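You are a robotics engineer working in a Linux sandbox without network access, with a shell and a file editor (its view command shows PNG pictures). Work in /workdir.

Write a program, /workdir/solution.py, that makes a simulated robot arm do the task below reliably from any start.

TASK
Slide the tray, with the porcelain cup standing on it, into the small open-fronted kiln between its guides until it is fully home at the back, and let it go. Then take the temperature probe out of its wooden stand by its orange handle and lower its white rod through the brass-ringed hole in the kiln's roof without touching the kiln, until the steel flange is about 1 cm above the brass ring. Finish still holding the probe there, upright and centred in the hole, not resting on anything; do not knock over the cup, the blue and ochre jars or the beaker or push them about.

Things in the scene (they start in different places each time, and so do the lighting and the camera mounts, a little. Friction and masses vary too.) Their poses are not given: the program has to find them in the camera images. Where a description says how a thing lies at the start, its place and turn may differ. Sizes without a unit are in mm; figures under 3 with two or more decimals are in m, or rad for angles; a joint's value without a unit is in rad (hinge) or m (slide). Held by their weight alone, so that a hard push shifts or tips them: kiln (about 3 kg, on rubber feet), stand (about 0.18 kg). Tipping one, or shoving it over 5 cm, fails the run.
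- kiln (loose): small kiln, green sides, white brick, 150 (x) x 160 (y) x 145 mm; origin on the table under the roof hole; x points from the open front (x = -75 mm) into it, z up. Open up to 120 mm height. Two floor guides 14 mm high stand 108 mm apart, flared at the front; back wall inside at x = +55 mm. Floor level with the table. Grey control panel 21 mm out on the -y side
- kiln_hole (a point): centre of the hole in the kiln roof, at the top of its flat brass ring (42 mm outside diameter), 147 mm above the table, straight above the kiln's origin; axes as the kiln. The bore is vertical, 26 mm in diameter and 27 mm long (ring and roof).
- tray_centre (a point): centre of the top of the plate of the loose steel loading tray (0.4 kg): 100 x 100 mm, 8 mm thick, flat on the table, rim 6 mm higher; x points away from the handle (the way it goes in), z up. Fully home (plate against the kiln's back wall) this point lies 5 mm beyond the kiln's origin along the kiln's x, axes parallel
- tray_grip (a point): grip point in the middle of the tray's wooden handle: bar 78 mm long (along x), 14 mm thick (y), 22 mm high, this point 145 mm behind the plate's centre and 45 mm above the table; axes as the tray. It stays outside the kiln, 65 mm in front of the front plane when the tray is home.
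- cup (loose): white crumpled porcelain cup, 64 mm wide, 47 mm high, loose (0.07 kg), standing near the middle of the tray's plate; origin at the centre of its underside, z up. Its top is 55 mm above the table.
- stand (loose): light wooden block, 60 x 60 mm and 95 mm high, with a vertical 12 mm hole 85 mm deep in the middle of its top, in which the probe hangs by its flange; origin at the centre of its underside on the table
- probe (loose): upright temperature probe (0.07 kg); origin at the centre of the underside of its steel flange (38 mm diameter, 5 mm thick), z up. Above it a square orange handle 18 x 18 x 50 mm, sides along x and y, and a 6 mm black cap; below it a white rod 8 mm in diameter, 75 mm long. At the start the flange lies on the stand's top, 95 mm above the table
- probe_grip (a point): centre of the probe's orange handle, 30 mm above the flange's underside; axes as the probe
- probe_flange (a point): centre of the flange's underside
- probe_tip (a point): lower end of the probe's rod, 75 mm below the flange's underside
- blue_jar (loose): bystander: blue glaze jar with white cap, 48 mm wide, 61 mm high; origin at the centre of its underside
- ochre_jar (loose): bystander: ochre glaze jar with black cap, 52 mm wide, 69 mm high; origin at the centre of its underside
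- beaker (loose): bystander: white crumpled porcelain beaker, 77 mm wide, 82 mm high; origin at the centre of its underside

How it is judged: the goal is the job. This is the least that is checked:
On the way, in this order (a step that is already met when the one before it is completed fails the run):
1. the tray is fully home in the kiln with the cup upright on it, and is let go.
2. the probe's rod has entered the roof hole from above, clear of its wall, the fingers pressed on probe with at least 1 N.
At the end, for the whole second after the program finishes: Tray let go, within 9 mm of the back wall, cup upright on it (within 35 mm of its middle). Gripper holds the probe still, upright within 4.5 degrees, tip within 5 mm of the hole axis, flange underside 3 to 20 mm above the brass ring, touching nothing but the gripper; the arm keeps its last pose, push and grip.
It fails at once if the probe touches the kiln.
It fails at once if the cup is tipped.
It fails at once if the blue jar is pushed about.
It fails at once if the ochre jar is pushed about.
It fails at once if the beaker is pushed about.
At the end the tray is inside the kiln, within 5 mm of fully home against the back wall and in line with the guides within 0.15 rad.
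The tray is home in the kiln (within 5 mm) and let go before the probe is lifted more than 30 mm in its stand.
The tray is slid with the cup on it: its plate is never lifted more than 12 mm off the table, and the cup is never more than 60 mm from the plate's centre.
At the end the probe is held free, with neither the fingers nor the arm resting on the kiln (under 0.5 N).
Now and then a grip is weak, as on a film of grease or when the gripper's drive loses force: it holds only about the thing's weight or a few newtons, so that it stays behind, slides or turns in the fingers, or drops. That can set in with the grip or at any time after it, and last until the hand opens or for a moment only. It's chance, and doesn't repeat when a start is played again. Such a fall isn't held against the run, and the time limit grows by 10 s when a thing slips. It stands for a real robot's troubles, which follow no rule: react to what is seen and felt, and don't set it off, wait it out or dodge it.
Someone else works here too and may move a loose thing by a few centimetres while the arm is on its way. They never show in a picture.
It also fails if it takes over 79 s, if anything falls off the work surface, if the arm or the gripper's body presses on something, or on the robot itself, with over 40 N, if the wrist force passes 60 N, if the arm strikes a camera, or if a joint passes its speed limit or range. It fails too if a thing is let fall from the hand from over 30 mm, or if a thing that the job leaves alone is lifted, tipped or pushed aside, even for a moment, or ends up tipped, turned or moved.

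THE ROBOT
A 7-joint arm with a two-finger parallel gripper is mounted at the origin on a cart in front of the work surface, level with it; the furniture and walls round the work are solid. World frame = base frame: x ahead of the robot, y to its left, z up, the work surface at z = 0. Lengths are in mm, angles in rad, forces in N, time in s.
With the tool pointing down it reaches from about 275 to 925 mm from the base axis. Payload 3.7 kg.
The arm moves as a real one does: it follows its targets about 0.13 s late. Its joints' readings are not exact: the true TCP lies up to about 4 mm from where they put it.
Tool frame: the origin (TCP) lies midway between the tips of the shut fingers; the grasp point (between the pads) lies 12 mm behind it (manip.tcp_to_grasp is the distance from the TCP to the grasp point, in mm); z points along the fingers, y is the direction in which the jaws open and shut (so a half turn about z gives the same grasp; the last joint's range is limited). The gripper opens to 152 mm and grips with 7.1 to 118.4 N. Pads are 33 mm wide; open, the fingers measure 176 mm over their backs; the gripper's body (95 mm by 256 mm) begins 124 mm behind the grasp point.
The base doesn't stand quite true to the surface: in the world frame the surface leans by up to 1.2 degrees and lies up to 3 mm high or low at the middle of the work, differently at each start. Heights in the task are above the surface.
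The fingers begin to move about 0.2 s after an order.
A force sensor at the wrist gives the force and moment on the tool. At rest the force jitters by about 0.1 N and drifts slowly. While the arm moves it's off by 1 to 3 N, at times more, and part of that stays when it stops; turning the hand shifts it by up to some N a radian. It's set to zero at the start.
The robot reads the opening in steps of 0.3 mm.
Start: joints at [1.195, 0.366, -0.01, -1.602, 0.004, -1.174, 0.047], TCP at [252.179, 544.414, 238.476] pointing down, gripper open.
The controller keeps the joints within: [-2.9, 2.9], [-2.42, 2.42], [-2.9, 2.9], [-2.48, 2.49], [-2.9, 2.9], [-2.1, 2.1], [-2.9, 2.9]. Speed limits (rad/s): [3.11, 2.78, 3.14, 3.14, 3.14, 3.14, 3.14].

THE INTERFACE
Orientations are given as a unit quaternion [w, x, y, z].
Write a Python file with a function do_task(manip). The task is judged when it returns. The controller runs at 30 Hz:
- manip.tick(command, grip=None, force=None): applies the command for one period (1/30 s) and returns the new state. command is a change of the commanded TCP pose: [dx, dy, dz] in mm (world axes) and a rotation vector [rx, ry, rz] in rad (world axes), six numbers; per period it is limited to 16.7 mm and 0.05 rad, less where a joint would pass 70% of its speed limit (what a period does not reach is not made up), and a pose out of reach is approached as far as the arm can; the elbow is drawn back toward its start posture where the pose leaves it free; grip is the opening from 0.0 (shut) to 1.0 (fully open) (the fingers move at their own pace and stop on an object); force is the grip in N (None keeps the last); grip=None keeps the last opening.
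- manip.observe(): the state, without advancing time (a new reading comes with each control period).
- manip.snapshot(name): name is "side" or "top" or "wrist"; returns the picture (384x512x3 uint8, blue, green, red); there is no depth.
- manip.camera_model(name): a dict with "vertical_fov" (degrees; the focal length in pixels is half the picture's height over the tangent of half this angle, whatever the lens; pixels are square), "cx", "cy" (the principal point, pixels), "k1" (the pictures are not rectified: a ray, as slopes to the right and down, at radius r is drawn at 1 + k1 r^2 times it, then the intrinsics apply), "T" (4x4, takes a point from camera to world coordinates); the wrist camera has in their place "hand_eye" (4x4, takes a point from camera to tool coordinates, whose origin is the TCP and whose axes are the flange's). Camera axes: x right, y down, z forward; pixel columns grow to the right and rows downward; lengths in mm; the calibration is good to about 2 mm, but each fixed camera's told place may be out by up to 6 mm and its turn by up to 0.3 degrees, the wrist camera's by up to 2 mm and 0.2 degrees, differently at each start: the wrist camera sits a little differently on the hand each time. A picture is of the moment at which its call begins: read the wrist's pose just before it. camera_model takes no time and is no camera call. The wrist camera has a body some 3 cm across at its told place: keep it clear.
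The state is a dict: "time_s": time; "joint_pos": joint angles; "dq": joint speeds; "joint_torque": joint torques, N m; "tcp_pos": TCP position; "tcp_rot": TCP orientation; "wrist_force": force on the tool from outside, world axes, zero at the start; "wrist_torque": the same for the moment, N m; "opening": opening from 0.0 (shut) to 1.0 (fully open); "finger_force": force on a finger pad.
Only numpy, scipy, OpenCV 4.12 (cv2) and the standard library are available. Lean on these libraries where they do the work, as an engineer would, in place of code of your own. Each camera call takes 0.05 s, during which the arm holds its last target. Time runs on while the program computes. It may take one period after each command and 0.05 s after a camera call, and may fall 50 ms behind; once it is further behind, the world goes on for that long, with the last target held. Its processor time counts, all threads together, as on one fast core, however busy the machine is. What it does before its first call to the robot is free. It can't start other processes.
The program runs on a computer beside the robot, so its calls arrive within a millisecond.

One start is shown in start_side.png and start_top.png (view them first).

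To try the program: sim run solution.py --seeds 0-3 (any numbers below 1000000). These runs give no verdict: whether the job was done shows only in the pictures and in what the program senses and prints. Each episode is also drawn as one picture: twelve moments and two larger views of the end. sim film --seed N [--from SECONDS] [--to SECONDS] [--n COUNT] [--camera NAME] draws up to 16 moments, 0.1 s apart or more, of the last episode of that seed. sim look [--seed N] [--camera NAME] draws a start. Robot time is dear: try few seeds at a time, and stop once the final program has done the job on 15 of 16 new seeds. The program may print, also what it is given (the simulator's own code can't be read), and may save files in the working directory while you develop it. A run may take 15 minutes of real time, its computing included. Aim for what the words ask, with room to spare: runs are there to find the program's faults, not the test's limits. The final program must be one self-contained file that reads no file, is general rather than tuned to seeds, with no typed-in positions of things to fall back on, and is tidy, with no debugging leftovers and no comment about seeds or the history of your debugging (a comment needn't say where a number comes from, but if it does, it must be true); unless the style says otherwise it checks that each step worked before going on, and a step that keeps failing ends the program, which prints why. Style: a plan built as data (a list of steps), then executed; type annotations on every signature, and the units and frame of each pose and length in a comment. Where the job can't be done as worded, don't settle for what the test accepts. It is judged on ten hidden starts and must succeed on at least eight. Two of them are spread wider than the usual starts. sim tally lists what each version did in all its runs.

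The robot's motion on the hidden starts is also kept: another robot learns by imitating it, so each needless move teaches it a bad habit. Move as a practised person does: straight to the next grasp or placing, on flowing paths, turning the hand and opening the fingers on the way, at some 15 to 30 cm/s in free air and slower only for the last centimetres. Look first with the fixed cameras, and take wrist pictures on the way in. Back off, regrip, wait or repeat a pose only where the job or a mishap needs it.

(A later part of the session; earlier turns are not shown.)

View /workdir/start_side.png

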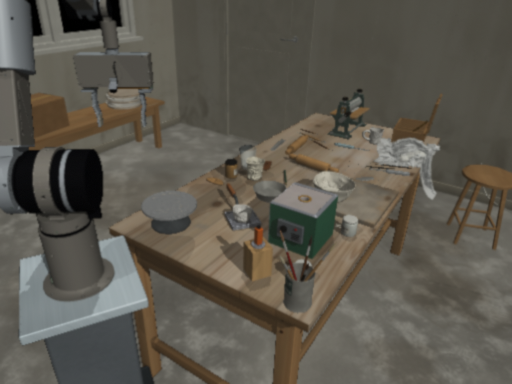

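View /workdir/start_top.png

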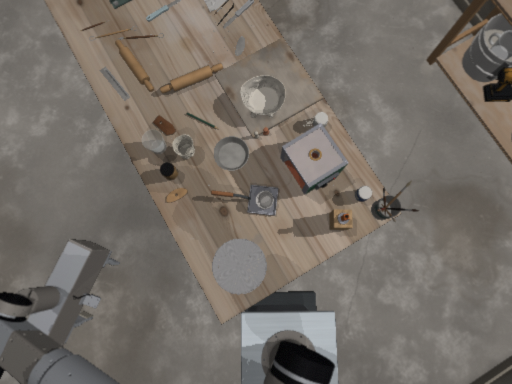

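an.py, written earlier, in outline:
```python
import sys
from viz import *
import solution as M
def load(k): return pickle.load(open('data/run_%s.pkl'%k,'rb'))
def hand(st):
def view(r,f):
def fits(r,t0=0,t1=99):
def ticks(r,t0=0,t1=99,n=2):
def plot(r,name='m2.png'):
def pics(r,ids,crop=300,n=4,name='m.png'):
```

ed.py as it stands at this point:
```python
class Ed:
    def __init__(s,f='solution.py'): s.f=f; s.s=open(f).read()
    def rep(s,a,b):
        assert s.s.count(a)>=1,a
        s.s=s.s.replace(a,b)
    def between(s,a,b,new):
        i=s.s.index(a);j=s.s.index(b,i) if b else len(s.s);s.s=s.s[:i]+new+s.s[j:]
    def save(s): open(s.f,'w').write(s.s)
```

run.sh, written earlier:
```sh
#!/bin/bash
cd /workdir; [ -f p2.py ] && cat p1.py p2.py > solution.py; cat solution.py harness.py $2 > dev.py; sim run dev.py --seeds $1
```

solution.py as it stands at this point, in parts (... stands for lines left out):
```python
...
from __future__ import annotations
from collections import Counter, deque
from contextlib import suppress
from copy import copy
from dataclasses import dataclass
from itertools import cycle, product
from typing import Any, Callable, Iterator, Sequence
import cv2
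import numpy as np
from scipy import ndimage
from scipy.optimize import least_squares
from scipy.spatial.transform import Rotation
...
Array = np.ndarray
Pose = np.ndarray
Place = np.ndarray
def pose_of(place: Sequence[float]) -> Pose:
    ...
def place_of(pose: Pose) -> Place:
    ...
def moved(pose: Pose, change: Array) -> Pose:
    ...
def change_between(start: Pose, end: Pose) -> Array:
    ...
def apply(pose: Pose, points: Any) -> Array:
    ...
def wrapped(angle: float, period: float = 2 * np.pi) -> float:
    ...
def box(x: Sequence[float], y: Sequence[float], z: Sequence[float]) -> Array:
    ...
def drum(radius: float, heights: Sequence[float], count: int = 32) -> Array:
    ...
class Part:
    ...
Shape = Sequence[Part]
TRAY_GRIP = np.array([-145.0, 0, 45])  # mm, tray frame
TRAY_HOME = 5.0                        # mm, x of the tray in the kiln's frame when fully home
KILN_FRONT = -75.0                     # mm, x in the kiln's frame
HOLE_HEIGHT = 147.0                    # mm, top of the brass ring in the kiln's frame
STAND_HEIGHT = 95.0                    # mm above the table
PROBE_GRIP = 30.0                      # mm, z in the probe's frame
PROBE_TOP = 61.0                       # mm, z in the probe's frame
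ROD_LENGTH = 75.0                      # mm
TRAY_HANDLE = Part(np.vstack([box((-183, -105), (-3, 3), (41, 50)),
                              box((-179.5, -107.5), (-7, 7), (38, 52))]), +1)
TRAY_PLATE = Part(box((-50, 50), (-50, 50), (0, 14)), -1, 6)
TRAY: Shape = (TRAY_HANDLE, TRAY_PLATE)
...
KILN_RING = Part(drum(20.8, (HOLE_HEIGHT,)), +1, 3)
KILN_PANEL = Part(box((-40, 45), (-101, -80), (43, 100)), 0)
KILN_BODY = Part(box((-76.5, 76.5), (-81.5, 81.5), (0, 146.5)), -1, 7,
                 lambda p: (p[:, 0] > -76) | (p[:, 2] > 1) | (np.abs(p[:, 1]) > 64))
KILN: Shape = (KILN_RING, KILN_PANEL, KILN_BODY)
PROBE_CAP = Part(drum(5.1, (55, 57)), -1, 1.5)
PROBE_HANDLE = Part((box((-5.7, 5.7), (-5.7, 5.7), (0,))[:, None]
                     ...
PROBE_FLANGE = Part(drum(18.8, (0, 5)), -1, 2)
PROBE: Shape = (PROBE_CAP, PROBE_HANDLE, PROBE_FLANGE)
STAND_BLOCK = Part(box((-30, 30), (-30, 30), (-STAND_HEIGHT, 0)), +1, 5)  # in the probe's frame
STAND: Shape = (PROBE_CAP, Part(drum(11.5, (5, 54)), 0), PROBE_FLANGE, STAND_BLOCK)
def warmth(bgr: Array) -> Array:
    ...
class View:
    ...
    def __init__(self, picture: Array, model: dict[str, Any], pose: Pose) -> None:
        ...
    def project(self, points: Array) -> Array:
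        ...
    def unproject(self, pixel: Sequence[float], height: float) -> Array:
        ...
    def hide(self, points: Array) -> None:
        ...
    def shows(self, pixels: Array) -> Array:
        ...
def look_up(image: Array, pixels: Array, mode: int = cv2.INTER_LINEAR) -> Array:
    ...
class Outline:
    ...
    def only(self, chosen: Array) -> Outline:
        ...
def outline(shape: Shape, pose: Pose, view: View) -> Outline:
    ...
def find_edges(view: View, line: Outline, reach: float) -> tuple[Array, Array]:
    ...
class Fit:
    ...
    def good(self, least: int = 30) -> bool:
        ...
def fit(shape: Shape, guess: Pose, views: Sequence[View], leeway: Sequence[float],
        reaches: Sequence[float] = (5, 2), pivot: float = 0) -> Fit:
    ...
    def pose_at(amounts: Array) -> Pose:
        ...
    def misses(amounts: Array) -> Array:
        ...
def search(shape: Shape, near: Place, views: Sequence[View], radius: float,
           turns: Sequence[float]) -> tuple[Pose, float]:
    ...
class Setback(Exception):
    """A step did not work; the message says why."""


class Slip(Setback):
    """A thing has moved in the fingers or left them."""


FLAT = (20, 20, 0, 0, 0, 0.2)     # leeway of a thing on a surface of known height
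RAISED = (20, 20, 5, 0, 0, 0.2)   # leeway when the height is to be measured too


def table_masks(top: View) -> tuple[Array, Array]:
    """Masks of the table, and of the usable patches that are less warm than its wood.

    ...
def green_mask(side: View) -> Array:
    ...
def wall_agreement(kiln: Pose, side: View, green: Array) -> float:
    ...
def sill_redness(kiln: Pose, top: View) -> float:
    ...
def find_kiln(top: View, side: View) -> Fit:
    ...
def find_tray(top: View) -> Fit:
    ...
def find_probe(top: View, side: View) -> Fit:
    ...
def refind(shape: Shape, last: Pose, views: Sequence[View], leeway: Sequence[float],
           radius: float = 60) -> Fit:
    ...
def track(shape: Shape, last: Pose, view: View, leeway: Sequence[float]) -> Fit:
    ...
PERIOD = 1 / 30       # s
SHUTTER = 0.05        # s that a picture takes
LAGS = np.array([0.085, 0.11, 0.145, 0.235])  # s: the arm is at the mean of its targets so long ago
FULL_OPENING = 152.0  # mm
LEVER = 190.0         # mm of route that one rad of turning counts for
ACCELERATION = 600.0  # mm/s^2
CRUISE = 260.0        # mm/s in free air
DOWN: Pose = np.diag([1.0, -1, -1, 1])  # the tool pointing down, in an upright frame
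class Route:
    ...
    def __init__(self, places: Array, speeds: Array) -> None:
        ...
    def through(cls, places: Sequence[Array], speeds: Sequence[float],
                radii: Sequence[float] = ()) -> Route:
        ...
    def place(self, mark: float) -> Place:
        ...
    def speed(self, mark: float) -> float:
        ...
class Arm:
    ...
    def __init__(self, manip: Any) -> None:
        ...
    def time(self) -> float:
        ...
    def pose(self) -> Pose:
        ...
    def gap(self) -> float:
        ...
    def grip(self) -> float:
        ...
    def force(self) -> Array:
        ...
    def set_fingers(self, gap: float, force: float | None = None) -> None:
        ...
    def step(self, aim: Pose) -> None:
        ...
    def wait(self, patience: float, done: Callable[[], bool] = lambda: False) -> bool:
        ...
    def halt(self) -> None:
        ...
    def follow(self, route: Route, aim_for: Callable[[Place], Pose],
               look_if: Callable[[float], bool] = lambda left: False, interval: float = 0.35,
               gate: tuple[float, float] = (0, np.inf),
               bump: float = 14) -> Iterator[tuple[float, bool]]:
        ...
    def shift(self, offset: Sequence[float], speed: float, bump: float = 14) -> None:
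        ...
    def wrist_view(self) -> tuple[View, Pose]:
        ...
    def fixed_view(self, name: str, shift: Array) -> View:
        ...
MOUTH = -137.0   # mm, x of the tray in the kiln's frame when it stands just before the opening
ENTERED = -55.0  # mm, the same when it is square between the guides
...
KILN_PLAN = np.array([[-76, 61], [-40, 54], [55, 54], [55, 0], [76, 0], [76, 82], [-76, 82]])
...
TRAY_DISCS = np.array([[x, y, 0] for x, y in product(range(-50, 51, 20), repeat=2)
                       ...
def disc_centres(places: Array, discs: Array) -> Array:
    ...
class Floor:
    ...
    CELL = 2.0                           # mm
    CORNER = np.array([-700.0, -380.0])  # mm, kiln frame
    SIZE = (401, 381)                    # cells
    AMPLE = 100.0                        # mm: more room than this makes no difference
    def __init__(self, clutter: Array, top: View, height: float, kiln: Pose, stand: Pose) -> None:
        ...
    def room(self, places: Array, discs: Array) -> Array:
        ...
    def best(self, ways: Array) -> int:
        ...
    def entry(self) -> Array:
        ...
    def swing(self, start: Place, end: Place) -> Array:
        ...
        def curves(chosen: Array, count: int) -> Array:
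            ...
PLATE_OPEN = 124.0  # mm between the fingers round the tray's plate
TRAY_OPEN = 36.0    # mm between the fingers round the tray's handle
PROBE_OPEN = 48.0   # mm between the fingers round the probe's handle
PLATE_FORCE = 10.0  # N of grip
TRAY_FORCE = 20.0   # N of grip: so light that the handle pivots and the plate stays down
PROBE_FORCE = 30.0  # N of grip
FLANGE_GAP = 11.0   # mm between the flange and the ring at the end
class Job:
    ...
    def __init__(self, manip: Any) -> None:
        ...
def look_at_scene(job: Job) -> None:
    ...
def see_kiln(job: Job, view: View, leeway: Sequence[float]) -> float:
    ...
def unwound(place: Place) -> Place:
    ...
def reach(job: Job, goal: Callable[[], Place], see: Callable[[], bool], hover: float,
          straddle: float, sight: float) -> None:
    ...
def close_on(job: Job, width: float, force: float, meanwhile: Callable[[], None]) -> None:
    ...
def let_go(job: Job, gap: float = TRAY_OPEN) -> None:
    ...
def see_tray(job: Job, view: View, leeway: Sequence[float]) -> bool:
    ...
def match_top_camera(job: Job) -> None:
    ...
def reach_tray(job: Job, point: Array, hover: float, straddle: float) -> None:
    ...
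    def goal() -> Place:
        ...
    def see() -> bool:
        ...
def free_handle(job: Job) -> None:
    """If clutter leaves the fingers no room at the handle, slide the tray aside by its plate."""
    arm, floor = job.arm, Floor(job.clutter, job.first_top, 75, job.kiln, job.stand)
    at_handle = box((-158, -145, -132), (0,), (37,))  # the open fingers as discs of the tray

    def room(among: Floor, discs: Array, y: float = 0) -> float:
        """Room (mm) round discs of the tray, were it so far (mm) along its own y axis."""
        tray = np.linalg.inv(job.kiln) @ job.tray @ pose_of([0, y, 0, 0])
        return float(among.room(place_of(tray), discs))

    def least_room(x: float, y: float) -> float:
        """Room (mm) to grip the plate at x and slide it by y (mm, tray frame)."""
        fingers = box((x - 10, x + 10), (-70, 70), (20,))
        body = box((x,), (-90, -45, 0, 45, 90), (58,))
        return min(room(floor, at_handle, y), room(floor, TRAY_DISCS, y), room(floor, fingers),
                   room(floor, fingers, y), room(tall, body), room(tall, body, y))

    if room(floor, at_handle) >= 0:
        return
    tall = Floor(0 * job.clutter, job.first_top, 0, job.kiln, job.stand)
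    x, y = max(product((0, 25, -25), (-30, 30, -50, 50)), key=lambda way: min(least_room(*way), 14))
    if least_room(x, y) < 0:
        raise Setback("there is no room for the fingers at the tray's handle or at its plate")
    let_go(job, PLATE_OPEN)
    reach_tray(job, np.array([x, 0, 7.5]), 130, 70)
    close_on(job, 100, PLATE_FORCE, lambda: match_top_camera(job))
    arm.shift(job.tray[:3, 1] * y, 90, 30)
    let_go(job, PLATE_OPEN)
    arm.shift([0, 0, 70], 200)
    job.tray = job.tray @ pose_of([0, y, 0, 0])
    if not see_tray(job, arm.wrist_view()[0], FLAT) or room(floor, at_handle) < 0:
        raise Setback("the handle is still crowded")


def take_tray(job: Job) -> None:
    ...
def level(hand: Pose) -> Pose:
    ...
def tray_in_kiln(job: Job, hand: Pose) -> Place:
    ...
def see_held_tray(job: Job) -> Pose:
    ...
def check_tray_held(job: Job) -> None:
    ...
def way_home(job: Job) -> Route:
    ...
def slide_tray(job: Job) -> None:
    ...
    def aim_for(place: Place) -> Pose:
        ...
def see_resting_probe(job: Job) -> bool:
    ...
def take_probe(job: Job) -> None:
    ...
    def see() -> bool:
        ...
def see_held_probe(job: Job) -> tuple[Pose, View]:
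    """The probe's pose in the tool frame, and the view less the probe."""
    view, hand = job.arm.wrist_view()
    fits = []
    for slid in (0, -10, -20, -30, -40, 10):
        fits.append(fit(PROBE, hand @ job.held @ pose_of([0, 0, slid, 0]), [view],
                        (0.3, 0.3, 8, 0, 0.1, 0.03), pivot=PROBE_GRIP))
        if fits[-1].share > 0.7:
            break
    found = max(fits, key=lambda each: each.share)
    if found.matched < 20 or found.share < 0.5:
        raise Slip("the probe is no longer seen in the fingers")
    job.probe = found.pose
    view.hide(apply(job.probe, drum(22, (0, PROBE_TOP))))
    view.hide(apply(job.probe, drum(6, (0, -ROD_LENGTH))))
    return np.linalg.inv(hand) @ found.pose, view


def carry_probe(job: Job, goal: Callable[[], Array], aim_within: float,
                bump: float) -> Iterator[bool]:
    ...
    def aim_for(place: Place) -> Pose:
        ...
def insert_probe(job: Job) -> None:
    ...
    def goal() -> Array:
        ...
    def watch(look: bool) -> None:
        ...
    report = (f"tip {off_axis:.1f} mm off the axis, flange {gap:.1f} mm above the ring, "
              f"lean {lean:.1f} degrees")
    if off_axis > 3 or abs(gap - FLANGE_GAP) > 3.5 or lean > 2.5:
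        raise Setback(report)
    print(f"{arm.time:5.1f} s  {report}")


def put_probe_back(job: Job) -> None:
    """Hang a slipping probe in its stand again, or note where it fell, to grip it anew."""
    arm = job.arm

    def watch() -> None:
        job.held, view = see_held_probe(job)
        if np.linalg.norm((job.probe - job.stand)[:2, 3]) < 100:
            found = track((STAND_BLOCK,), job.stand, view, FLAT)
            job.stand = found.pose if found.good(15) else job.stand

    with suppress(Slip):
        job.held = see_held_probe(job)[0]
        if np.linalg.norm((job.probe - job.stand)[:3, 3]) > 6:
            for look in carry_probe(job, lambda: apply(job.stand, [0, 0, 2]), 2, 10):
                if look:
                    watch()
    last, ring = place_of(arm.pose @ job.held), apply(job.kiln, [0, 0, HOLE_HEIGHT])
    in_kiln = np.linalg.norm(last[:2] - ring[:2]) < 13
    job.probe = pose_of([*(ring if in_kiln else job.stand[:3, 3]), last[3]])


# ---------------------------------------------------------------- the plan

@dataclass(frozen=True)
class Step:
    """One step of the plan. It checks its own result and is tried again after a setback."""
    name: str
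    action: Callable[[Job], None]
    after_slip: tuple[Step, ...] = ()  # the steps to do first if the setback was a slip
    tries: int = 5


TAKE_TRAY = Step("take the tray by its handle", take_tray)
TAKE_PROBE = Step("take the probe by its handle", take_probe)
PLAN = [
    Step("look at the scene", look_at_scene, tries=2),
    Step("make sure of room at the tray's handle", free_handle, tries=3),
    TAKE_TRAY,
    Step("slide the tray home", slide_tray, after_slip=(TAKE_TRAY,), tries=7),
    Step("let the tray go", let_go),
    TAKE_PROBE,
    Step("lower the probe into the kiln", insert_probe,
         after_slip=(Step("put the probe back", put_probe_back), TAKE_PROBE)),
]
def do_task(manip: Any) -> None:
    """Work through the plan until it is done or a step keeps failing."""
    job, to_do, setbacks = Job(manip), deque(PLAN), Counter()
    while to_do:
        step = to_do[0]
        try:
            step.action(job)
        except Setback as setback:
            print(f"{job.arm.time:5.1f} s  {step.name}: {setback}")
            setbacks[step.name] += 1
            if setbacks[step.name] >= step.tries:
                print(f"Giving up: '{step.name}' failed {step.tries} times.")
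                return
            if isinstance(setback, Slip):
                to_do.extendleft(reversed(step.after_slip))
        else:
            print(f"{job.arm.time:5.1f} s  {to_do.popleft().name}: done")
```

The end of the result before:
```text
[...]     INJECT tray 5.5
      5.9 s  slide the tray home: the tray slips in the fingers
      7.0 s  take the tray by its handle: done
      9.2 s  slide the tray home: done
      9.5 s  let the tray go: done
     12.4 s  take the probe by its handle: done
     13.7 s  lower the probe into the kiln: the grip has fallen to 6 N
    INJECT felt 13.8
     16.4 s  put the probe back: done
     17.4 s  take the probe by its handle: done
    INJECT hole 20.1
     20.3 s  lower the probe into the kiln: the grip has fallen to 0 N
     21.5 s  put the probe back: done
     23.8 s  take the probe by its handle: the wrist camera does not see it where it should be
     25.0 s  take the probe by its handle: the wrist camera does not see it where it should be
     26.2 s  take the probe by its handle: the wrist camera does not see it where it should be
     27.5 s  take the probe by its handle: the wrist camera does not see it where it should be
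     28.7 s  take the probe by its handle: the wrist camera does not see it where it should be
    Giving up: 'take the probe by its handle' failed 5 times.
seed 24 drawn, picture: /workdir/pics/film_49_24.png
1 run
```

```bash
cd /workdir && OMP_NUM_THREADS=1 python - <<'E'
from an import *
r=load(316984);fits(r,6.9,8.4);ticks(r,7.2,8.3,2);ticks(r,13.7,15.7,4);fits(r,13.7,16)
r=load(324656);fits(r,4.2,5.5);ticks(r,4.5,5.5,2);fits(r,13.2,16.5);ticks(r,19.9,23.9,5);fits(r,20,24)
ids=[i for i,f in enumerate(r['fits']) if 20<r['pics'][f['idx']]['st']['time_s']<24 and f['shape'][0]=='PROBE_CAP'];pics(r,ids[::max(1,len(ids)//8)][:8],200)
E
```

View /workdir/m.png

```text
28 7.06 wri HAN+PLA TRAY [588.31  41.85   4.66 -71.44] 90 0.98 hand [146.9   1.1  36.4] yaw 0.0 pitch 0.1
29 7.28 top RIN+PAN+BOD KILN [ 674.8  -150.83    1.9   -67.19] 117 1.00 hand [323.3  -5.6  39.4] yaw -1.9 pitch 0.1
30 7.49 wri HAN+PLA TRAY [618.29 -19.82   3.89 -67.55] 76 0.82 hand [147.5   0.8  36.4] yaw -0.1 pitch 0.1
31 7.61 top RIN+PAN+BOD KILN [ 691.79 -138.06    1.9   -66.66] 51 0.44 hand [271.6 -21.6  39.5] yaw -0.9 pitch 0.0
32 7.61 top RIN+PAN+BOD KILN [ 696.64 -136.03    1.9   -66.41] 115 0.98 hand [271.6 -26.9  39.5] yaw -1.2 pitch 0.0
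33 7.66 wri HAN+PLA TRAY [623.21 -34.53   5.2  -67.96] 89 0.97 hand [147.    1.8  36.2] yaw 0.3 pitch 0.0
34 7.71 wri HAN+PLA TRAY [623.38 -34.28   5.21 -67.78] 89 0.97 hand [147.    1.4  36.3] yaw 0.1 pitch 0.0
7.24 [552.4 154.3  40.9] v 153 miss [-4.8  2.9 -3.4] trim [0. 0. 0.] F [-1.5  1.8  6.9] gap 13.9 ff 20.0
7.36 [558.  135.6  40.4] v 170 miss [-4.3  2.5 -3.3] trim [0. 0. 0.] F [-0.2 -0.9  5.9] gap 13.9 ff 20.0
7.42 [560.5 126.2  40.2] v 143 miss [-3.   3.1 -2.8] trim [0. 0. 0.] F [-0.4  2.4  4.9] gap 13.9 ff 20.0
7.49 [562.8 116.9  40.1] v 140 miss [-2.1  4.2 -2.6] trim [0. 0. 0.] F [-1.2  1.4  4.9] gap 13.9 ff 20.0
7.61 [568.2 104.8  41.1] v  80 miss [-1.1  3.4 -3. ] trim [0. 0. 0.] F [-5.3 10.3  3.1] gap 13.9 ff 20.1
7.83 [568.2 102.6  41.4] v   9 miss [-0.3  2.9 -1.4] trim [0. 0. 0.] F [-0.7 -1.4 -1.9] gap 13.9 ff 20.0
7.89 [568.  103.8  41.5] v  24 miss [-1.1  4.2 -0.7] trim [0. 0. 0.] F [-1.3 -2.3 -1.9] gap 13.9 ff 20.0
7.96 [567.5 106.9  41.5] v  56 miss [-1.2  3.2 -0.9] trim [0. 0. 0.] F [-0.5 -2.2 -2.5] gap 13.9 ff 20.0
8.03 [566.4 112.4  41.5] v  92 miss [-1.7  1.8 -1.2] trim [0. 0. 0.] F [-0.6 -1.7 -2.9] gap 13.9 ff 20.0
8.09 [564.6 119.2  41.3] v 108 miss [-2.5  0.2 -1.6] trim [0. 0. 0.] F [ 1.2 -0.6 -1.4] gap 13.9 ff 20.0
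8.16 [561.5 125.3  40.8] v  99 miss [-2.1 -0.8 -1.4] trim [0. 0. 0.] F [-0.1 -1.9  3.4] gap 13.9 ff 20.0
8.22 [559.1 130.6  40.6] v  82 miss [-1.7 -1.2 -1.3] trim [0. 0. 0.] F [-0.3  0.2  4.4] gap 13.9 ff 20.0
8.29 [557.4 134.1  40.5] v  49 miss [-1.4 -1.8 -1.4] trim [0. 0. 0.] F [-0.8 -1.   5.1] gap 13.9 ff 20.0
13.81 [ 443.4 -203.6  119.8] v   7 miss [ 0.2 -2.1  3. ] trim [0. 0. 0.] F [-0.8 -0.5 -1. ] gap 17.9 ff 30.0
13.94 [ 441.2 -203.2  121.8] v  42 miss [ 1.8 -2.   1.9] trim [0. 0. 0.] F [-1.2 -0.5 -2.1] gap 17.9 ff 30.0
14.18 [ 443.2 -204.9  138.8] v  73 miss [ 1.5 -1.1 -1.3] trim [0. 0. 0.] F [-1.1  0.2  1.3] gap 19.2 ff 0.1
14.31 [ 444.7 -204.5  141.4] v  14 miss [-0.3 -0.4 -1.7] trim [0. 0. 0.] F [-2.7  0.1 -0.4] gap 19.4 ff 0.3
14.49 [ 449.7 -206.2  137.7] v  33 miss [-4.2  1.9 -6.7] trim [0. 0. 0.] F [-0.1 -0.4 -0.5] gap 19.4 ff 0.3
14.68 [ 442.4 -205.4  136.6] v  71 miss [-3.2  2.9 -4.3] trim [0. 0. 0.] F [-1.4 -0.7  0.3] gap 19.4 ff 0.1
14.81 [ 440.5 -204.6  139. ] v  35 miss [ 4.  -0.7  3.6] trim [0. 0. 0.] F [-0.7  0.1 -0.2] gap 19.4 ff 0.0
14.99 [ 441.7 -206.8  143.8] v  21 miss [2.  0.1 1.1] trim [0. 0. 0.] F [-1.9 -1.  -0.6] gap 19.4 ff 0.0
15.18 [ 444.  -206.8  147.5] v  23 miss [ 0.7 -0.6 -0.3] trim [0. 0. 0.] F [-1.2 -0.4  0.1] gap 19.4 ff 0.1
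15.31 [ 444.2 -206.8  148.4] v   8 miss [-0.5 -0.3 -1.2] trim [0. 0. 0.] F [-1.2 -0.1 -0.1] gap 19.4 ff 0.1
15.44 [ 444.4 -207.4  148.7] v   5 miss [-0.7 -0.4 -1.5] trim [0. 0. 0.] F [-1.5 -0.3  0.4] gap 19.4 ff 0.0
15.57 [ 444.2 -207.9  148.9] v   5 miss [-0.5 -0.3 -1.5] trim [0. 0. 0.] F [-1.3 -0.1  0.1] gap 19.4 ff 0.0
60 13.72 wri CAP+HAN+FLA PROB [ 442.79 -205.49  103.46  -89.99] 91 0.97 hand [ 2.1  1.  16. ] yaw 0.1 pitch -0.9
61 13.97 wri CAP+HAN+FLA PROB [ 439.19 -204.98  106.91  -89.94] 92 0.98 hand [ 2.1  1.  16.3] yaw 0.0 pitch -1.0
62 14.06 wri CAP+HAN+FLA PROB [ 439.79 -205.21  113.01  -90.04] 91 0.97 hand [ 2.1  0.9 16.3] yaw 0.0 pitch -0.9
63 14.34 wri CAP+HAN+FLA PROB [ 443.32 -207.17  110.14  -89.95] 66 0.63 hand [ 3.2  1.8 31.2] yaw 0.2 pitch -2.7
64 14.34 wri CAP+HAN+FLA PROB [ 443.36 -204.7   100.24  -91.9 ] 108 0.96 hand [ 0.8  1.7 41.1] yaw 2.1 pitch -2.0
65 14.34 wri BLO STAN [ 440.93 -206.13  103.46   81.65] 32 1.00 hand [ 2.2  4.2 37.8] yaw -8.6 pitch -0.5
66 14.59 wri CAP+HAN+FLA PROB [ 447.21 -206.42  103.8   -91.2 ] 72 0.69 hand [-0.5  0.9 33.1] yaw 2.2 pitch -0.0
67 14.59 wri CAP+HAN+FLA PROB [ 447.12 -206.42  103.66  -90.91] 63 0.64 hand [-0.5  1.  33.3] yaw 1.9 pitch 0.0
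68 14.59 wri CAP+HAN+FLA PROB [ 446.34 -199.97   85.97  -88.76] 45 0.42 hand [-6.8  1.7 51. ] yaw -0.2 pitch 13.4
69 14.59 wri CAP+HAN+FLA PROB [ 445.23 -212.49   66.92  -91.2 ] 27 0.21 hand [ 5.9  3.1 69.9] yaw 2.1 pitch -9.8
70 14.59 wri CAP+HAN+FLA PROB [ 445.34 -214.12   65.67  -91.25] 27 0.20 hand [ 7.6  3.  71.2] yaw 2.2 pitch -12.9
71 14.59 wri CAP+HAN+FLA PROB [ 447.21 -206.41  103.9   -91.38] 70 0.69 hand [-0.5  0.9 33. ] yaw 2.4 pitch 0.0
72 14.59 wri BLO STAN [ 442.52 -206.68  103.46   81.83] 31 1.00 hand [-0.3  5.6 33.4] yaw -9.2 pitch -0.6
73 14.84 wri CAP+HAN+FLA PROB [ 439.27 -204.66  100.72  -89.35] 110 0.96 hand [ 1.   1.5 39.4] yaw 0.8 pitch -2.4
74 14.84 wri BLO STAN [ 442.11 -206.76  103.46   81.89] 34 1.00 hand [ 3.1 -1.3 36.5] yaw -9.6 pitch -1.4
75 15.09 wri CAP+HAN+FLA PROB [ 441.23 -204.93  102.06  -88.83] 110 0.97 hand [-0.4  1.5 44. ] yaw 0.6 pitch -2.0
76 15.09 wri BLO STAN [ 442.16 -206.77  103.46   81.76] 32 1.00 hand [ 1.4  0.6 42.6] yaw -10.1 pitch -1.0
77 15.81 wri CAP+FLA+BLO PROB [ 442.74 -206.66  107.76   80.79] 72 0.91 hand [-0.   1.3 41.3] yaw -10.2 pitch -1.9
78 15.81 wri CAP+HAN+FLA PROB [ 442.9  -206.64  107.76  -88.65] 109 0.94 hand [-0.   1.1 41.3] yaw -0.4 pitch -1.9
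79 15.81 wri CAP+HAN+FLA PROB [ 442.93 -206.52  107.76 -101.68] 81 0.71 hand [-0.2  1.1 41.3] yaw 12.7 pitch -1.9
80 15.81 wri CAP+HAN+FLA PROB [ 442.52 -206.64  107.76  -81.09] 105 0.91 hand [-0.   1.5 41.3] yaw -7.9 pitch -1.9
81 15.89 wri CAP+FLA+BLO PROB [ 442.67 -206.33  106.53   80.88] 89 0.85 hand [-0.2  1.5 42.4] yaw -10.1 pitch -1.9
82 15.89 wri CAP+HAN+FLA PROB [ 442.87 -206.28  106.53  -88.9 ] 128 0.94 hand [-0.2  1.3 42.4] yaw -0.2 pitch -1.9
83 15.89 wri CAP+HAN+FLA PROB [ 442.78 -206.28  106.53  -90.04] 127 0.94 hand [-0.2  1.4 42.4] yaw 1.0 pitch -1.9
84 15.89 wri CAP+HAN+FLA PROB [ 442.59 -206.26  106.53  -82.8 ] 119 0.88 hand [-0.2  1.6 42.4] yaw -6.3 pitch -1.9
14 4.40 top RIN+PAN+BOD KILN [598.04 -47.66  -0.37 -60.22] 105 0.93 hand [293.8 -44.4  34.9] yaw -10.4 pitch 0.2
15 4.62 wri HAN+PLA TRAY [522.16  75.87  -0.02 -61.98] 88 0.98 hand [145.3  -1.5  34.6] yaw -0.2 pitch 0.0
16 4.80 top RIN+PAN+BOD KILN [577.23 -58.8   -0.37 -61.36] 38 0.33 hand [271.8  19.4  34.6] yaw 0.7 pitch -0.0
17 4.80 top RIN+PAN+BOD KILN [567.67 -63.96  -0.37 -61.1 ] 104 0.91 hand [271.6  30.3  34.7] yaw 0.5 pitch -0.0
18 4.85 wri HAN+PLA TRAY [536.1   59.77  -0.28 -59.78] 88 0.98 hand [145.3  -3.4  34.4] yaw -0.9 pitch -0.0
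19 4.90 wri HAN+PLA TRAY [535.99  59.99  -0.47 -60.08] 89 0.98 hand [145.3  -2.6  34.5] yaw -0.6 pitch 0.0
4.52 [453.6 209.7  34.2] v  52 miss [2.  1.7 1.9] trim [0. 0. 0.] F [-1.3 -0.   2.7] gap 13.9 ff 20.0
4.58 [452.6 206.   34.4] v  61 miss [1.7 1.6 1.6] trim [0. 0. 0.] F [-2.7  1.6  1.2] gap 13.9 ff 20.0
4.70 [456.9 196.2  34.7] v 101 miss [1.1 1.1 1.5] trim [0. 0. 0.] F [ 0.7  1.1 -1.4] gap 13.9 ff 20.0
4.77 [459.5 190.1  34.5] v  94 miss [0.2 1.1 1.6] trim [0. 0. 0.] F [-13.6  15.3   4.4] gap 13.9 ff 20.0
4.98 [462.3 186.1  33.7] v  12 miss [0.9 1.  1.8] trim [0. 0. 0.] F [2.  0.3 3.5] gap 13.9 ff 20.0
5.05 [461.5 186.6  33.8] v  16 miss [-1.2  2.1  1.1] trim [0. 0. 0.] F [ 1.4 -0.6  2.4] gap 13.9 ff 20.0
5.12 [460.4 188.1  34.3] v  35 miss [-1.8  3.3  0.5] trim [0. 0. 0.] F [ 1.1 -1.1 -1.4] gap 13.9 ff 20.0
5.18 [458.1 191.7  34.9] v  75 miss [-1.2  2.8  0.2] trim [0. 0. 0.] F [ 0.6 -1.8 -3.2] gap 13.9 ff 20.0
5.25 [454.9 197.8  35.5] v 111 miss [-0.4  1.5 -0.1] trim [0. 0. 0.] F [ 0.4 -0.  -3.4] gap 13.9 ff 20.0
5.32 [451.5 204.7  35.9] v 117 miss [ 0.3 -0.2 -0.3] trim [0. 0. 0.] F [ 0.8  0.6 -3.2] gap 13.9 ff 20.0
5.38 [448.4 210.9  36.3] v  96 miss [ 0.6 -1.5 -0.5] trim [0. 0. 0.] F [ 0.2  1.  -3.3] gap 13.9 ff 20.0
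5.45 [446.4 214.9  36.6] v  60 miss [ 0.7 -2.2 -0.6] trim [0. 0. 0.] F [-0.5  1.9 -3.5] gap 13.9 ff 20.0
55 13.38 wri CAP+HAN+FLA PROB [ 405.17 -155.6   211.74  -93.79] 100 0.96 hand [ 1.  -0.9 16.4] yaw -0.3 pitch 0.0
56 13.63 wri CAP+HAN+FLA PROB [ 438.6  -139.41  260.73  -93.86] 101 0.97 hand [ 1.  -0.9 16.3] yaw -0.3 pitch 0.1
57 13.63 wri RIN+PAN+BOD KILN [566.89 -64.82   0.02 -61.65] 76 0.79 hand [ -83.  -121.7  277.7] yaw -32.5 pitch 0.1
58 13.63 wri RIN+PAN+BOD KILN [566.9  -64.81  -0.01 -61.65] 76 0.79 hand [ -83.  -121.7  277.7] yaw -32.5 pitch 0.1
59 13.72 wri CAP+HAN+FLA PROB [ 458.36 -129.79  268.86  -93.68] 99 0.95 hand [ 1.1 -1.  16.3] yaw -0.4 pitch 0.0
60 13.97 wri CAP+HAN+FLA PROB [ 482.13 -114.76  264.92  -93.38] 94 0.90 hand [ 1.1 -1.  18.8] yaw -0.2 pitch 0.2
61 13.97 wri BLO STAN [ 399.75 -153.49   87.65    7.36] 64 1.00 hand [ 44.4  79.2 196. ] yaw -79.1 pitch 0.2
62 14.22 wri CAP+HAN+FLA PROB [ 452.89 -121.59  261.71  -92.57] 103 0.98 hand [ 1.1 -1.  18.6] yaw -0.2 pitch 0.2
63 14.22 wri BLO STAN [ 399.61 -153.75   87.65    6.71] 60 0.97 hand [ 35.7  48.7 193.3] yaw -80.5 pitch 0.0
64 14.47 wri CAP+HAN+FLA PROB [ 417.06 -144.13  262.37  -93.01] 103 0.98 hand [ 1.1 -1.  18.5] yaw -0.2 pitch 0.2
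65 14.47 wri BLO STAN [ 400.06 -153.3    87.65    7.39] 52 1.00 hand [ 10.6  15.2 193.3] yaw -79.4 pitch 0.2
66 14.72 wri CAP+HAN+FLA PROB [ 400.57 -154.09  238.46  -93.11] 105 1.00 hand [ 1.1 -1.  18.4] yaw -0.2 pitch 0.3
67 14.72 wri BLO STAN [ 400.28 -152.55   87.65    6.84] 43 1.00 hand [ -1.4   0.1 169.2] yaw -79.9 pitch 0.4
68 14.97 wri CAP+HAN+FLA PROB [ 398.84 -158.18  206.31  -93.09] 104 0.99 hand [ 1.2 -1.  18.4] yaw -0.1 pitch 0.2
69 14.97 wri BLO STAN [ 400.45 -152.54   87.65    7.25] 38 1.00 hand [ -6.1  -1.9 137. ] yaw -79.5 pitch 0.7
70 15.22 wri CAP+HAN+FLA PROB [ 399.22 -155.84  177.11  -93.17] 104 0.99 hand [ 1.2 -1.  18.3] yaw -0.1 pitch 0.2
71 15.22 wri BLO STAN [ 400.56 -152.45   87.65    7.05] 35 0.97 hand [ -3.1  -2.2 107.8] yaw -79.7 pitch 0.5
72 15.47 wri CAP+HAN+FLA PROB [ 400.68 -153.22  167.43  -92.99] 104 0.99 hand [ 1.2 -1.  18.3] yaw -0.2 pitch 0.2
73 15.47 wri BLO STAN [ 400.57 -152.45   87.65    7.14] 36 1.00 hand [-0.1 -1.  98.1] yaw -79.7 pitch 0.4
74 15.72 wri CAP+HAN+FLA PROB [ 400.98 -152.42  147.78  -93.04] 104 0.99 hand [ 1.2 -1.  18.2] yaw -0.1 pitch 0.2
75 15.72 wri BLO STAN [ 400.6  -152.45   87.65    7.47] 35 1.00 hand [ 0.9 -0.7 78.4] yaw -79.4 pitch 0.3
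76 15.97 wri CAP+HAN+FLA PROB [ 400.71 -152.15  124.42  -93.05] 104 0.99 hand [ 1.2 -1.  18.1] yaw -0.1 pitch 0.3
77 15.97 wri BLO STAN [ 400.86 -152.39   87.65    6.95] 33 1.00 hand [ 1.2 -1.3 54.9] yaw -79.9 pitch 0.3
78 16.22 wri CAP+HAN+FLA PROB [ 400.96 -152.11  104.38  -93.01] 105 1.00 hand [ 1.2 -1.  18.1] yaw -0.1 pitch 0.3
79 16.22 wri BLO STAN [ 400.9  -152.36   87.65    6.98] 30 0.94 hand [ 1.3 -1.  34.9] yaw -79.9 pitch 0.3
20.10 [567.7 -64.2 191.5] v  86 miss [-0.8  0.   1.5] trim [0. 0. 0.] F [ 0.9  0.1 -0.8] gap 17.9 ff 29.9
20.37 [567.3 -63.5 176.2] v  30 miss [-0.1  0.2  0.8] trim [0. 0. 0.] F [ 0.2  0.  -0.4] gap 19.7 ff 0.0
20.53 [567.2 -63.5 175.7] v   5 miss [-0.1  0.1  0.2] trim [0. 0. 0.] F [ 1.6  0.  -0.4] gap 19.9 ff 0.0
20.75 [563.6 -61.2 190.2] v 152 miss [ 4.1 -1.8  4.3] trim [0. 0. 0.] F [ 0.7 -0.5 -0.9] gap 19.9 ff 0.0
20.97 [565.3 -60.2 231.6] v 223 miss [ 1.  -3.4 -2.5] trim [0. 0. 0.] F [-0.3 -1.2 -1.7] gap 19.9 ff 0.0
21.18 [566.3 -59.9 287.5] v 213 miss [ 0.  -3.1 -3.6] trim [0. 0. 0.] F [ 1.4  0.6 -1.7] gap 19.9 ff 0.0
21.40 [550.1 -69.1 337.5] v 204 miss [ 1.3 -2.3 -2.3] trim [0. 0. 0.] F [2.4 0.5 0.1] gap 19.9 ff 0.0
21.62 [507.2 -88.9 386.2] v 342 miss [ 3.4 -3.8 -2.4] trim [0. 0. 0.] F [-2.6 -1.6  2.6] gap 19.9 ff 0.0
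21.78 [495.5 -96.3 399.6] v  20 miss [-0.1 -4.4 -2.4] trim [0. 0. 0.] F [ 0.5  0.6 -0.9] gap 19.9 ff 0.0
21.95 [494.7 -98.6 399.7] v  16 miss [-0.5 -2.9 -1.4] trim [0. 0. 0.] F [0.4 0.2 0.3] gap 35.1 ff 0.0
22.12 [ 492.  -103.1  389.2] v 137 miss [-2.  -0.8 -0.9] trim [0. 0. 0.] F [1.4 0.1 0.8] gap 36.1 ff 0.0
22.28 [ 479.1 -111.7  363.5] v 206 miss [-0.1  2.1  3.4] trim [0. 0. 0.] F [0.3 0.4 0.5] gap 36.1 ff 0.0
22.45 [ 462.  -121.7  329.9] v 240 miss [0.9 3.8 3.8] trim [0. 0. 0.] F [ 0.6  0.2 -1. ] gap 36.1 ff 0.0
22.67 [ 439.7 -133.5  284.8] v 241 miss [1.1 3.4 3.6] trim [0. 0. 0.] F [-0.4  0.3 -2.8] gap 36.1 ff 0.0
22.83 [ 424.5 -141.8  254.1] v 224 miss [0.2 3.2 1.1] trim [0. 0. 0.] F [-0.4  0.1 -0.3] gap 36.1 ff 0.0
23.05 [ 407.5 -150.4  209.3] v 221 miss [-0.2  3.  -0.9] trim [0. 0. 0.] F [0.8 0.7 0.8] gap 47.7 ff 0.0
23.22 [ 400.2 -153.1  173.4] v 180 miss [-1.5  2.5 -1.1] trim [0. 0. 0.] F [-0.   0.4 -3.1] gap 47.9 ff 0.0
23.38 [ 397.1 -152.3  168.3] v  35 miss [-0.   1.2 -2.8] trim [0. 0. 0.] F [ 0.4 -0.1 -2.4] gap 47.9 ff 0.0
23.55 [ 394.9 -150.5  187.2] v 152 miss [ 3.8 -0.9  1. ] trim [0. 0. 0.] F [-0.2  0.6 -0.7] gap 47.9 ff 0.0
23.72 [ 396.3 -150.5  207.7] v  97 miss [ 2.  -1.4  0.3] trim [0. 0. 0.] F [0.9 0.3 0.6] gap 47.9 ff 0.0
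101 20.13 wri CAP+HAN+FLA PROB [568.59 -65.93 172.46 -90.81] 104 1.00 hand [ 1.2 -1.1 16.2] yaw -0.3 pitch 0.2
102 20.13 wri RIN+PAN+BOD KILN [568.22 -64.64  -0.09 -61.68] 87 1.00 hand [ -2.1  -2.  188.8] yaw -29.4 pitch 0.7
103 20.28 wri CAP+HAN+FLA PROB [567.96 -65.09 162.74 -90.6 ] 105 1.00 hand [ 1.2 -1.  15.9] yaw -0.6 pitch 0.5
104 20.53 wri CAP+HAN+FLA PROB [568.84 -64.37 147.31 -90.41] 108 0.98 hand [ 0.7 -1.9 28.4] yaw -0.8 pitch 1.3
105 20.78 wri CAP+HAN+FLA PROB [564.45 -67.44 159.61 -89.55] 49 0.42 hand [ 6.6 -1.  36.3] yaw -1.6 pitch -10.5
106 20.78 wri CAP+HAN+FLA PROB [564.03 -62.66 141.94 -89.98] 107 0.90 hand [ 1.8 -0.8 54. ] yaw -1.4 pitch 0.4
107 21.03 wri CAP+HAN+FLA PROB [564.44 -63.3  178.63 -90.36] 25 0.21 hand [ 2.5 -0.2 70.9] yaw -1.2 pitch -1.3
108 21.03 wri CAP+HAN+FLA PROB [564.36 -67.69 164.35 -90.19] 61 0.47 hand [ 6.8 -0.5 85.2] yaw -1.3 pitch -9.7
109 21.03 wri CAP+HAN+FLA PROB [564.4  -67.65 162.12 -90.19] 65 0.50 hand [ 6.7 -0.5 87.4] yaw -1.3 pitch -9.6
110 21.03 wri CAP+HAN+FLA PROB [564.4  -62.89 140.08 -90.72] 106 0.81 hand [  1.7  -0.7 109.4] yaw -0.9 pitch -0.3
111 21.28 wri CAP+HAN+FLA PROB [563.9  -64.62 146.29 -91.08] 65 0.49 hand [  0.4  -4.6 166.3] yaw -0.5 pitch -11.5
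112 21.28 wri CAP+HAN+FLA PROB [564.05 -65.07 146.53 -91.06] 71 0.55 hand [  0.8  -4.8 166. ] yaw -0.5 pitch -11.9
113 21.28 wri CAP+HAN+FLA PROB [564.12 -65.44 147.65 -91.38] 77 0.59 hand [  1.2  -4.8 164.9] yaw -0.2 pitch -12.5
114 21.28 wri CAP+HAN+FLA PROB [564.1  -62.66 138.13 -91.4 ] 119 0.94 hand [ -1.7  -4.9 174.4] yaw -0.3 pitch 0.9
115 21.53 wri CAP+HAN+FLA PROB [526.6  -79.87 190.55 -90.62] 0 0.00 hand [ -1.7  -4.9 174.4] yaw -0.3 pitch 0.9
116 21.53 wri CAP+HAN+FLA PROB [526.53 -79.78 180.55 -90.62] 0 0.00 hand [ -1.8  -4.9 184.4] yaw -0.3 pitch 0.9
117 21.53 wri CAP+HAN+FLA PROB [526.47 -79.69 170.55 -90.62] 0 0.00 hand [ -2.   -5.  194.4] yaw -0.3 pitch 0.9
118 21.53 wri CAP+HAN+FLA PROB [526.4  -79.59 160.55 -90.62] 0 0.00 hand [ -2.1  -5.1 204.4] yaw -0.3 pitch 0.9
119 21.53 wri CAP+HAN+FLA PROB [526.34 -79.5  150.55 -90.62] 0 0.00 hand [ -2.3  -5.2 214.4] yaw -0.3 pitch 0.9
120 21.53 wri CAP+HAN+FLA PROB [526.66 -79.97 200.55 -90.62] 0 0.00 hand [ -1.5  -4.8 164.4] yaw -0.3 pitch 0.9
121 22.58 wri CAP+FLA+BLO PROB [ 397.25 -151.42   81.52    6.34] 79 0.63 hand [ 21.4  49.7 221.2] yaw -82.9 pitch 0.5
122 22.58 wri CAP+FLA+BLO PROB [ 397.46 -151.45   82.19    6.3 ] 80 0.63 hand [ 21.4  49.5 220.6] yaw -83.0 pitch 0.5
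123 22.58 wri CAP+HAN+FLA PROB [ 396.91 -150.58   82.19  -90.4 ] 37 0.29 hand [ 20.5  50.1 220.6] yaw -0.3 pitch 0.5
124 22.58 wri CAP+HAN+FLA PROB [ 396.44 -149.63   82.19 -114.  ] 33 0.26 hand [ 19.6  50.6 220.5] yaw 23.3 pitch 0.5
125 22.58 wri CAP+HAN+FLA PROB [ 396.27 -151.68   82.19  -67.81] 36 0.28 hand [ 21.6  50.7 220.6] yaw -22.9 pitch 0.5
126 22.87 wri CAP+FLA+BLO PROB [ 398.94 -151.91   86.61    7.14] 69 0.55 hand [  7.6  22.7 160.9] yaw -81.7 pitch 0.5
127 22.87 wri CAP+FLA+BLO PROB [ 398.94 -151.93   86.66    7.15] 69 0.55 hand [  7.7  22.7 160.9] yaw -81.7 pitch 0.5
128 23.82 wri CAP+FLA+BLO PROB [ 399.38 -151.66   87.53    7.31] 61 0.48 hand [ -0.1  -2.7 126.4] yaw -80.0 pitch -0.1
129 23.82 wri CAP+FLA+BLO PROB [ 399.39 -151.64   87.55    7.33] 61 0.48 hand [ -0.1  -2.7 126.3] yaw -79.9 pitch -0.1
```

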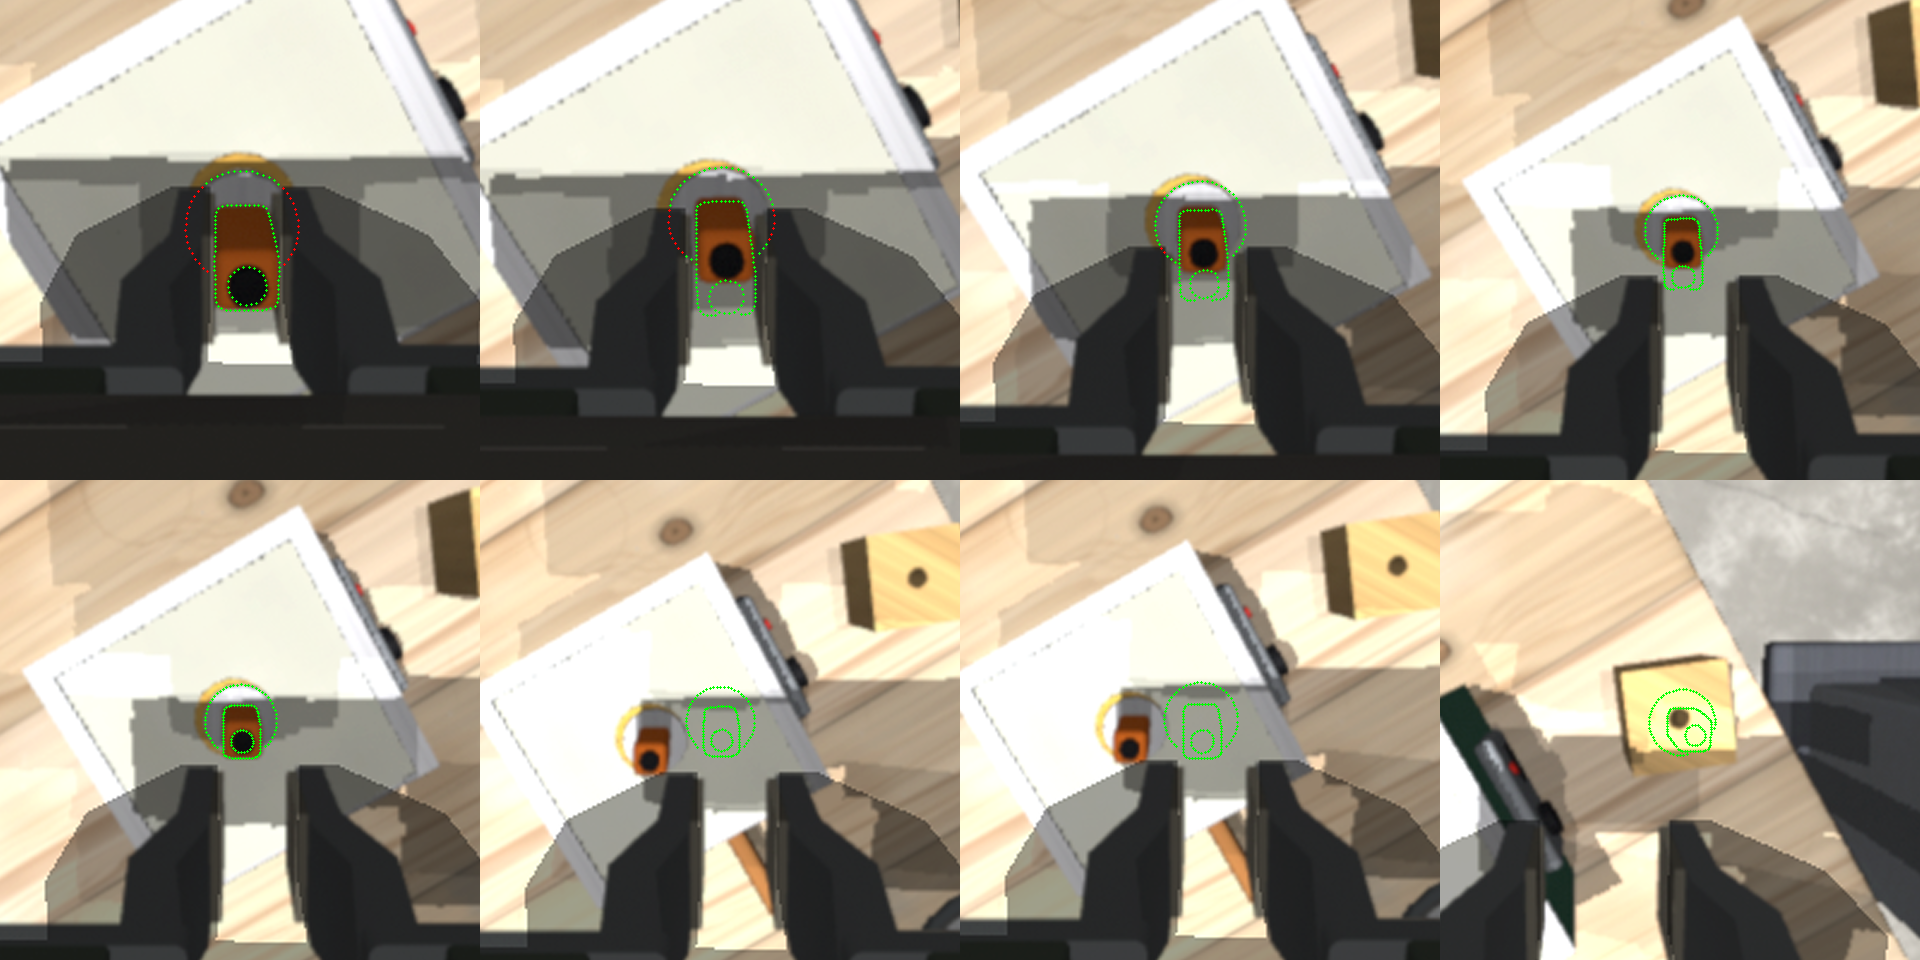

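```bash
cd /workdir && python - <<'E'
from ed import *
e=Ed()
e.between('def put_probe_back','# ---------------------------------------------------------------- the plan','''def put_probe_back(job: Job) -> None:
    """Hang a slipping probe in its stand again, or note where it fell, to grip it anew."""
    def nearest_seat() -> tuple[Array, Array]:
        """The stand's top or the ring, and the flange's offset from it (both mm, world)."""
        seats = (job.stand[:3, 3], apply(job.kiln, [0, 0, HOLE_HEIGHT]))
        return min(((seat, job.probe[:3, 3] - seat) for seat in seats),
                   key=lambda pair: np.linalg.norm(pair[1][:2]))

    def resting() -> bool:
        job.held, view = see_held_probe(job)
        if np.linalg.norm((job.probe - job.stand)[:2, 3]) < 100:
            found = track((STAND_BLOCK,), job.stand, view, FLAT)
            job.stand = found.pose if found.good(15) else job.stand
        return nearest_seat()[1][2] < 5

    with suppress(Slip):
        if not resting():
            for look in carry_probe(job, lambda: apply(job.stand, [0, 0, 2]), 2, 10):
                if look and resting():
                    break
    seat, offset = nearest_seat()
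    if np.linalg.norm(offset[:2]) > 13:
        raise Defeat("the probe has fallen on the way and cannot be gripped upright")
    job.probe = pose_of([*seat, place_of(job.probe)[3]])


''')
e.rep('''FLAT = (20''','''class Defeat(Setback):
    """A setback that no further try can mend."""


FLAT = (20''')
e.rep('''    if found.matched < 20 or found.share < 0.5:
        raise Slip("the probe is no longer seen in the fingers")
''','''    held = np.linalg.inv(hand) @ found.pose
    if found.matched < 20 or found.share < 0.5 or held[2, 3] > PROBE_TOP:
        raise Slip("the probe is no longer seen in the fingers")
''')
e.rep("    return np.linalg.inv(hand) @ found.pose, view","    return held, view")
e.rep('''            if setbacks[step.name] >= step.tries:
                print(f"Giving up: '{step.name}' failed {step.tries} times.")
''','''            if setbacks[step.name] >= step.tries or isinstance(setback, Defeat):
                print(f"Giving up at '{step.name}', try {setbacks[step.name]}: {setback}.")
''')
e.rep('''raise Setback("there is no room for''','''raise Defeat("there is no room for''')
e.save()
E
(echo "MODES=('stay','hole');TT=0.9"; cat fault_base.py) > f1.py; (echo "MODES=('air',);TT=1.9"; cat fault_base.py) > f2.py
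./run.sh 25 f1.py; ./run.sh 26 f2.py; awk 'length>100{print FILENAME":"FNR": "length}' solution.py
```

```text
seed 25: ran (18.22 s, 0.16 s of it while the program computed)
  peaks (forces smoothed over 0.04 s; joint_speed as a share of its limit): {'wrist_N': 11.19, 'joint_speed': 0.29}
  printed:
    key 347291
      0.0 s  look at the scene: done
      0.0 s  make sure of room at the tray's handle: done
      3.4 s  take the tray by its handle: done
      6.6 s  slide the tray home: done
      6.9 s  let the tray go: done
      9.5 s  take the probe by its handle: done
    INJECT stay 9.6
      9.8 s  lower the probe into the kiln: the grip has fallen to 0 N
      9.8 s  put the probe back: done
     11.0 s  take the probe by its handle: done
    INJECT hole 13.8
     14.1 s  lower the probe into the kiln: the grip has fallen to 0 N
     14.1 s  put the probe back: done
     15.2 s  take the probe by its handle: done
     15.9 s  tip 2.0 mm off the axis, flange 11.1 mm above the ring, lean 0.5 degrees
     15.9 s  lower the probe into the kiln: done
    after hold: tip [0.4 0.2] gap 11.2 lean 0.5
seed 25 drawn, picture: /workdir/pics/film_50_25.png
1 run
seed 26: ran (14.16 s, 0.11 s of it while the program computed)
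  peaks (forces smoothed over 0.04 s; joint_speed as a share of its limit): {'wrist_N': 12.19, 'joint_speed': 0.58}
  printed:
    key 327293
      0.0 s  look at the scene: done
      0.0 s  make sure of room at the tray's handle: done
      3.7 s  take the tray by its handle: done
      6.5 s  slide the tray home: done
      6.8 s  let the tray go: done
     10.0 s  take the probe by its handle: done
    INJECT air 11.4
     11.6 s  lower the probe into the kiln: the grip has fallen to 0 N
     11.9 s  put the probe back: the probe has fallen on the way and cannot be gripped upright
    Giving up at 'put the probe back', try 1: the probe has fallen on the way and cannot be gripped upright.
    after hold the probe is no longer seen in the fingers
seed 26 drawn, picture: /workdir/pics/film_51_26.png
1 run
solution.py:116: 108
solution.py:212: 101
solution.py:253: 101
solution.py:276: 104
solution.py:492: 101
solution.py:574: 105
solution.py:611: 111
solution.py:667: 101
solution.py:669: 105
solution.py:925: 103
solution.py:945: 107
solution.py:978: 101
```

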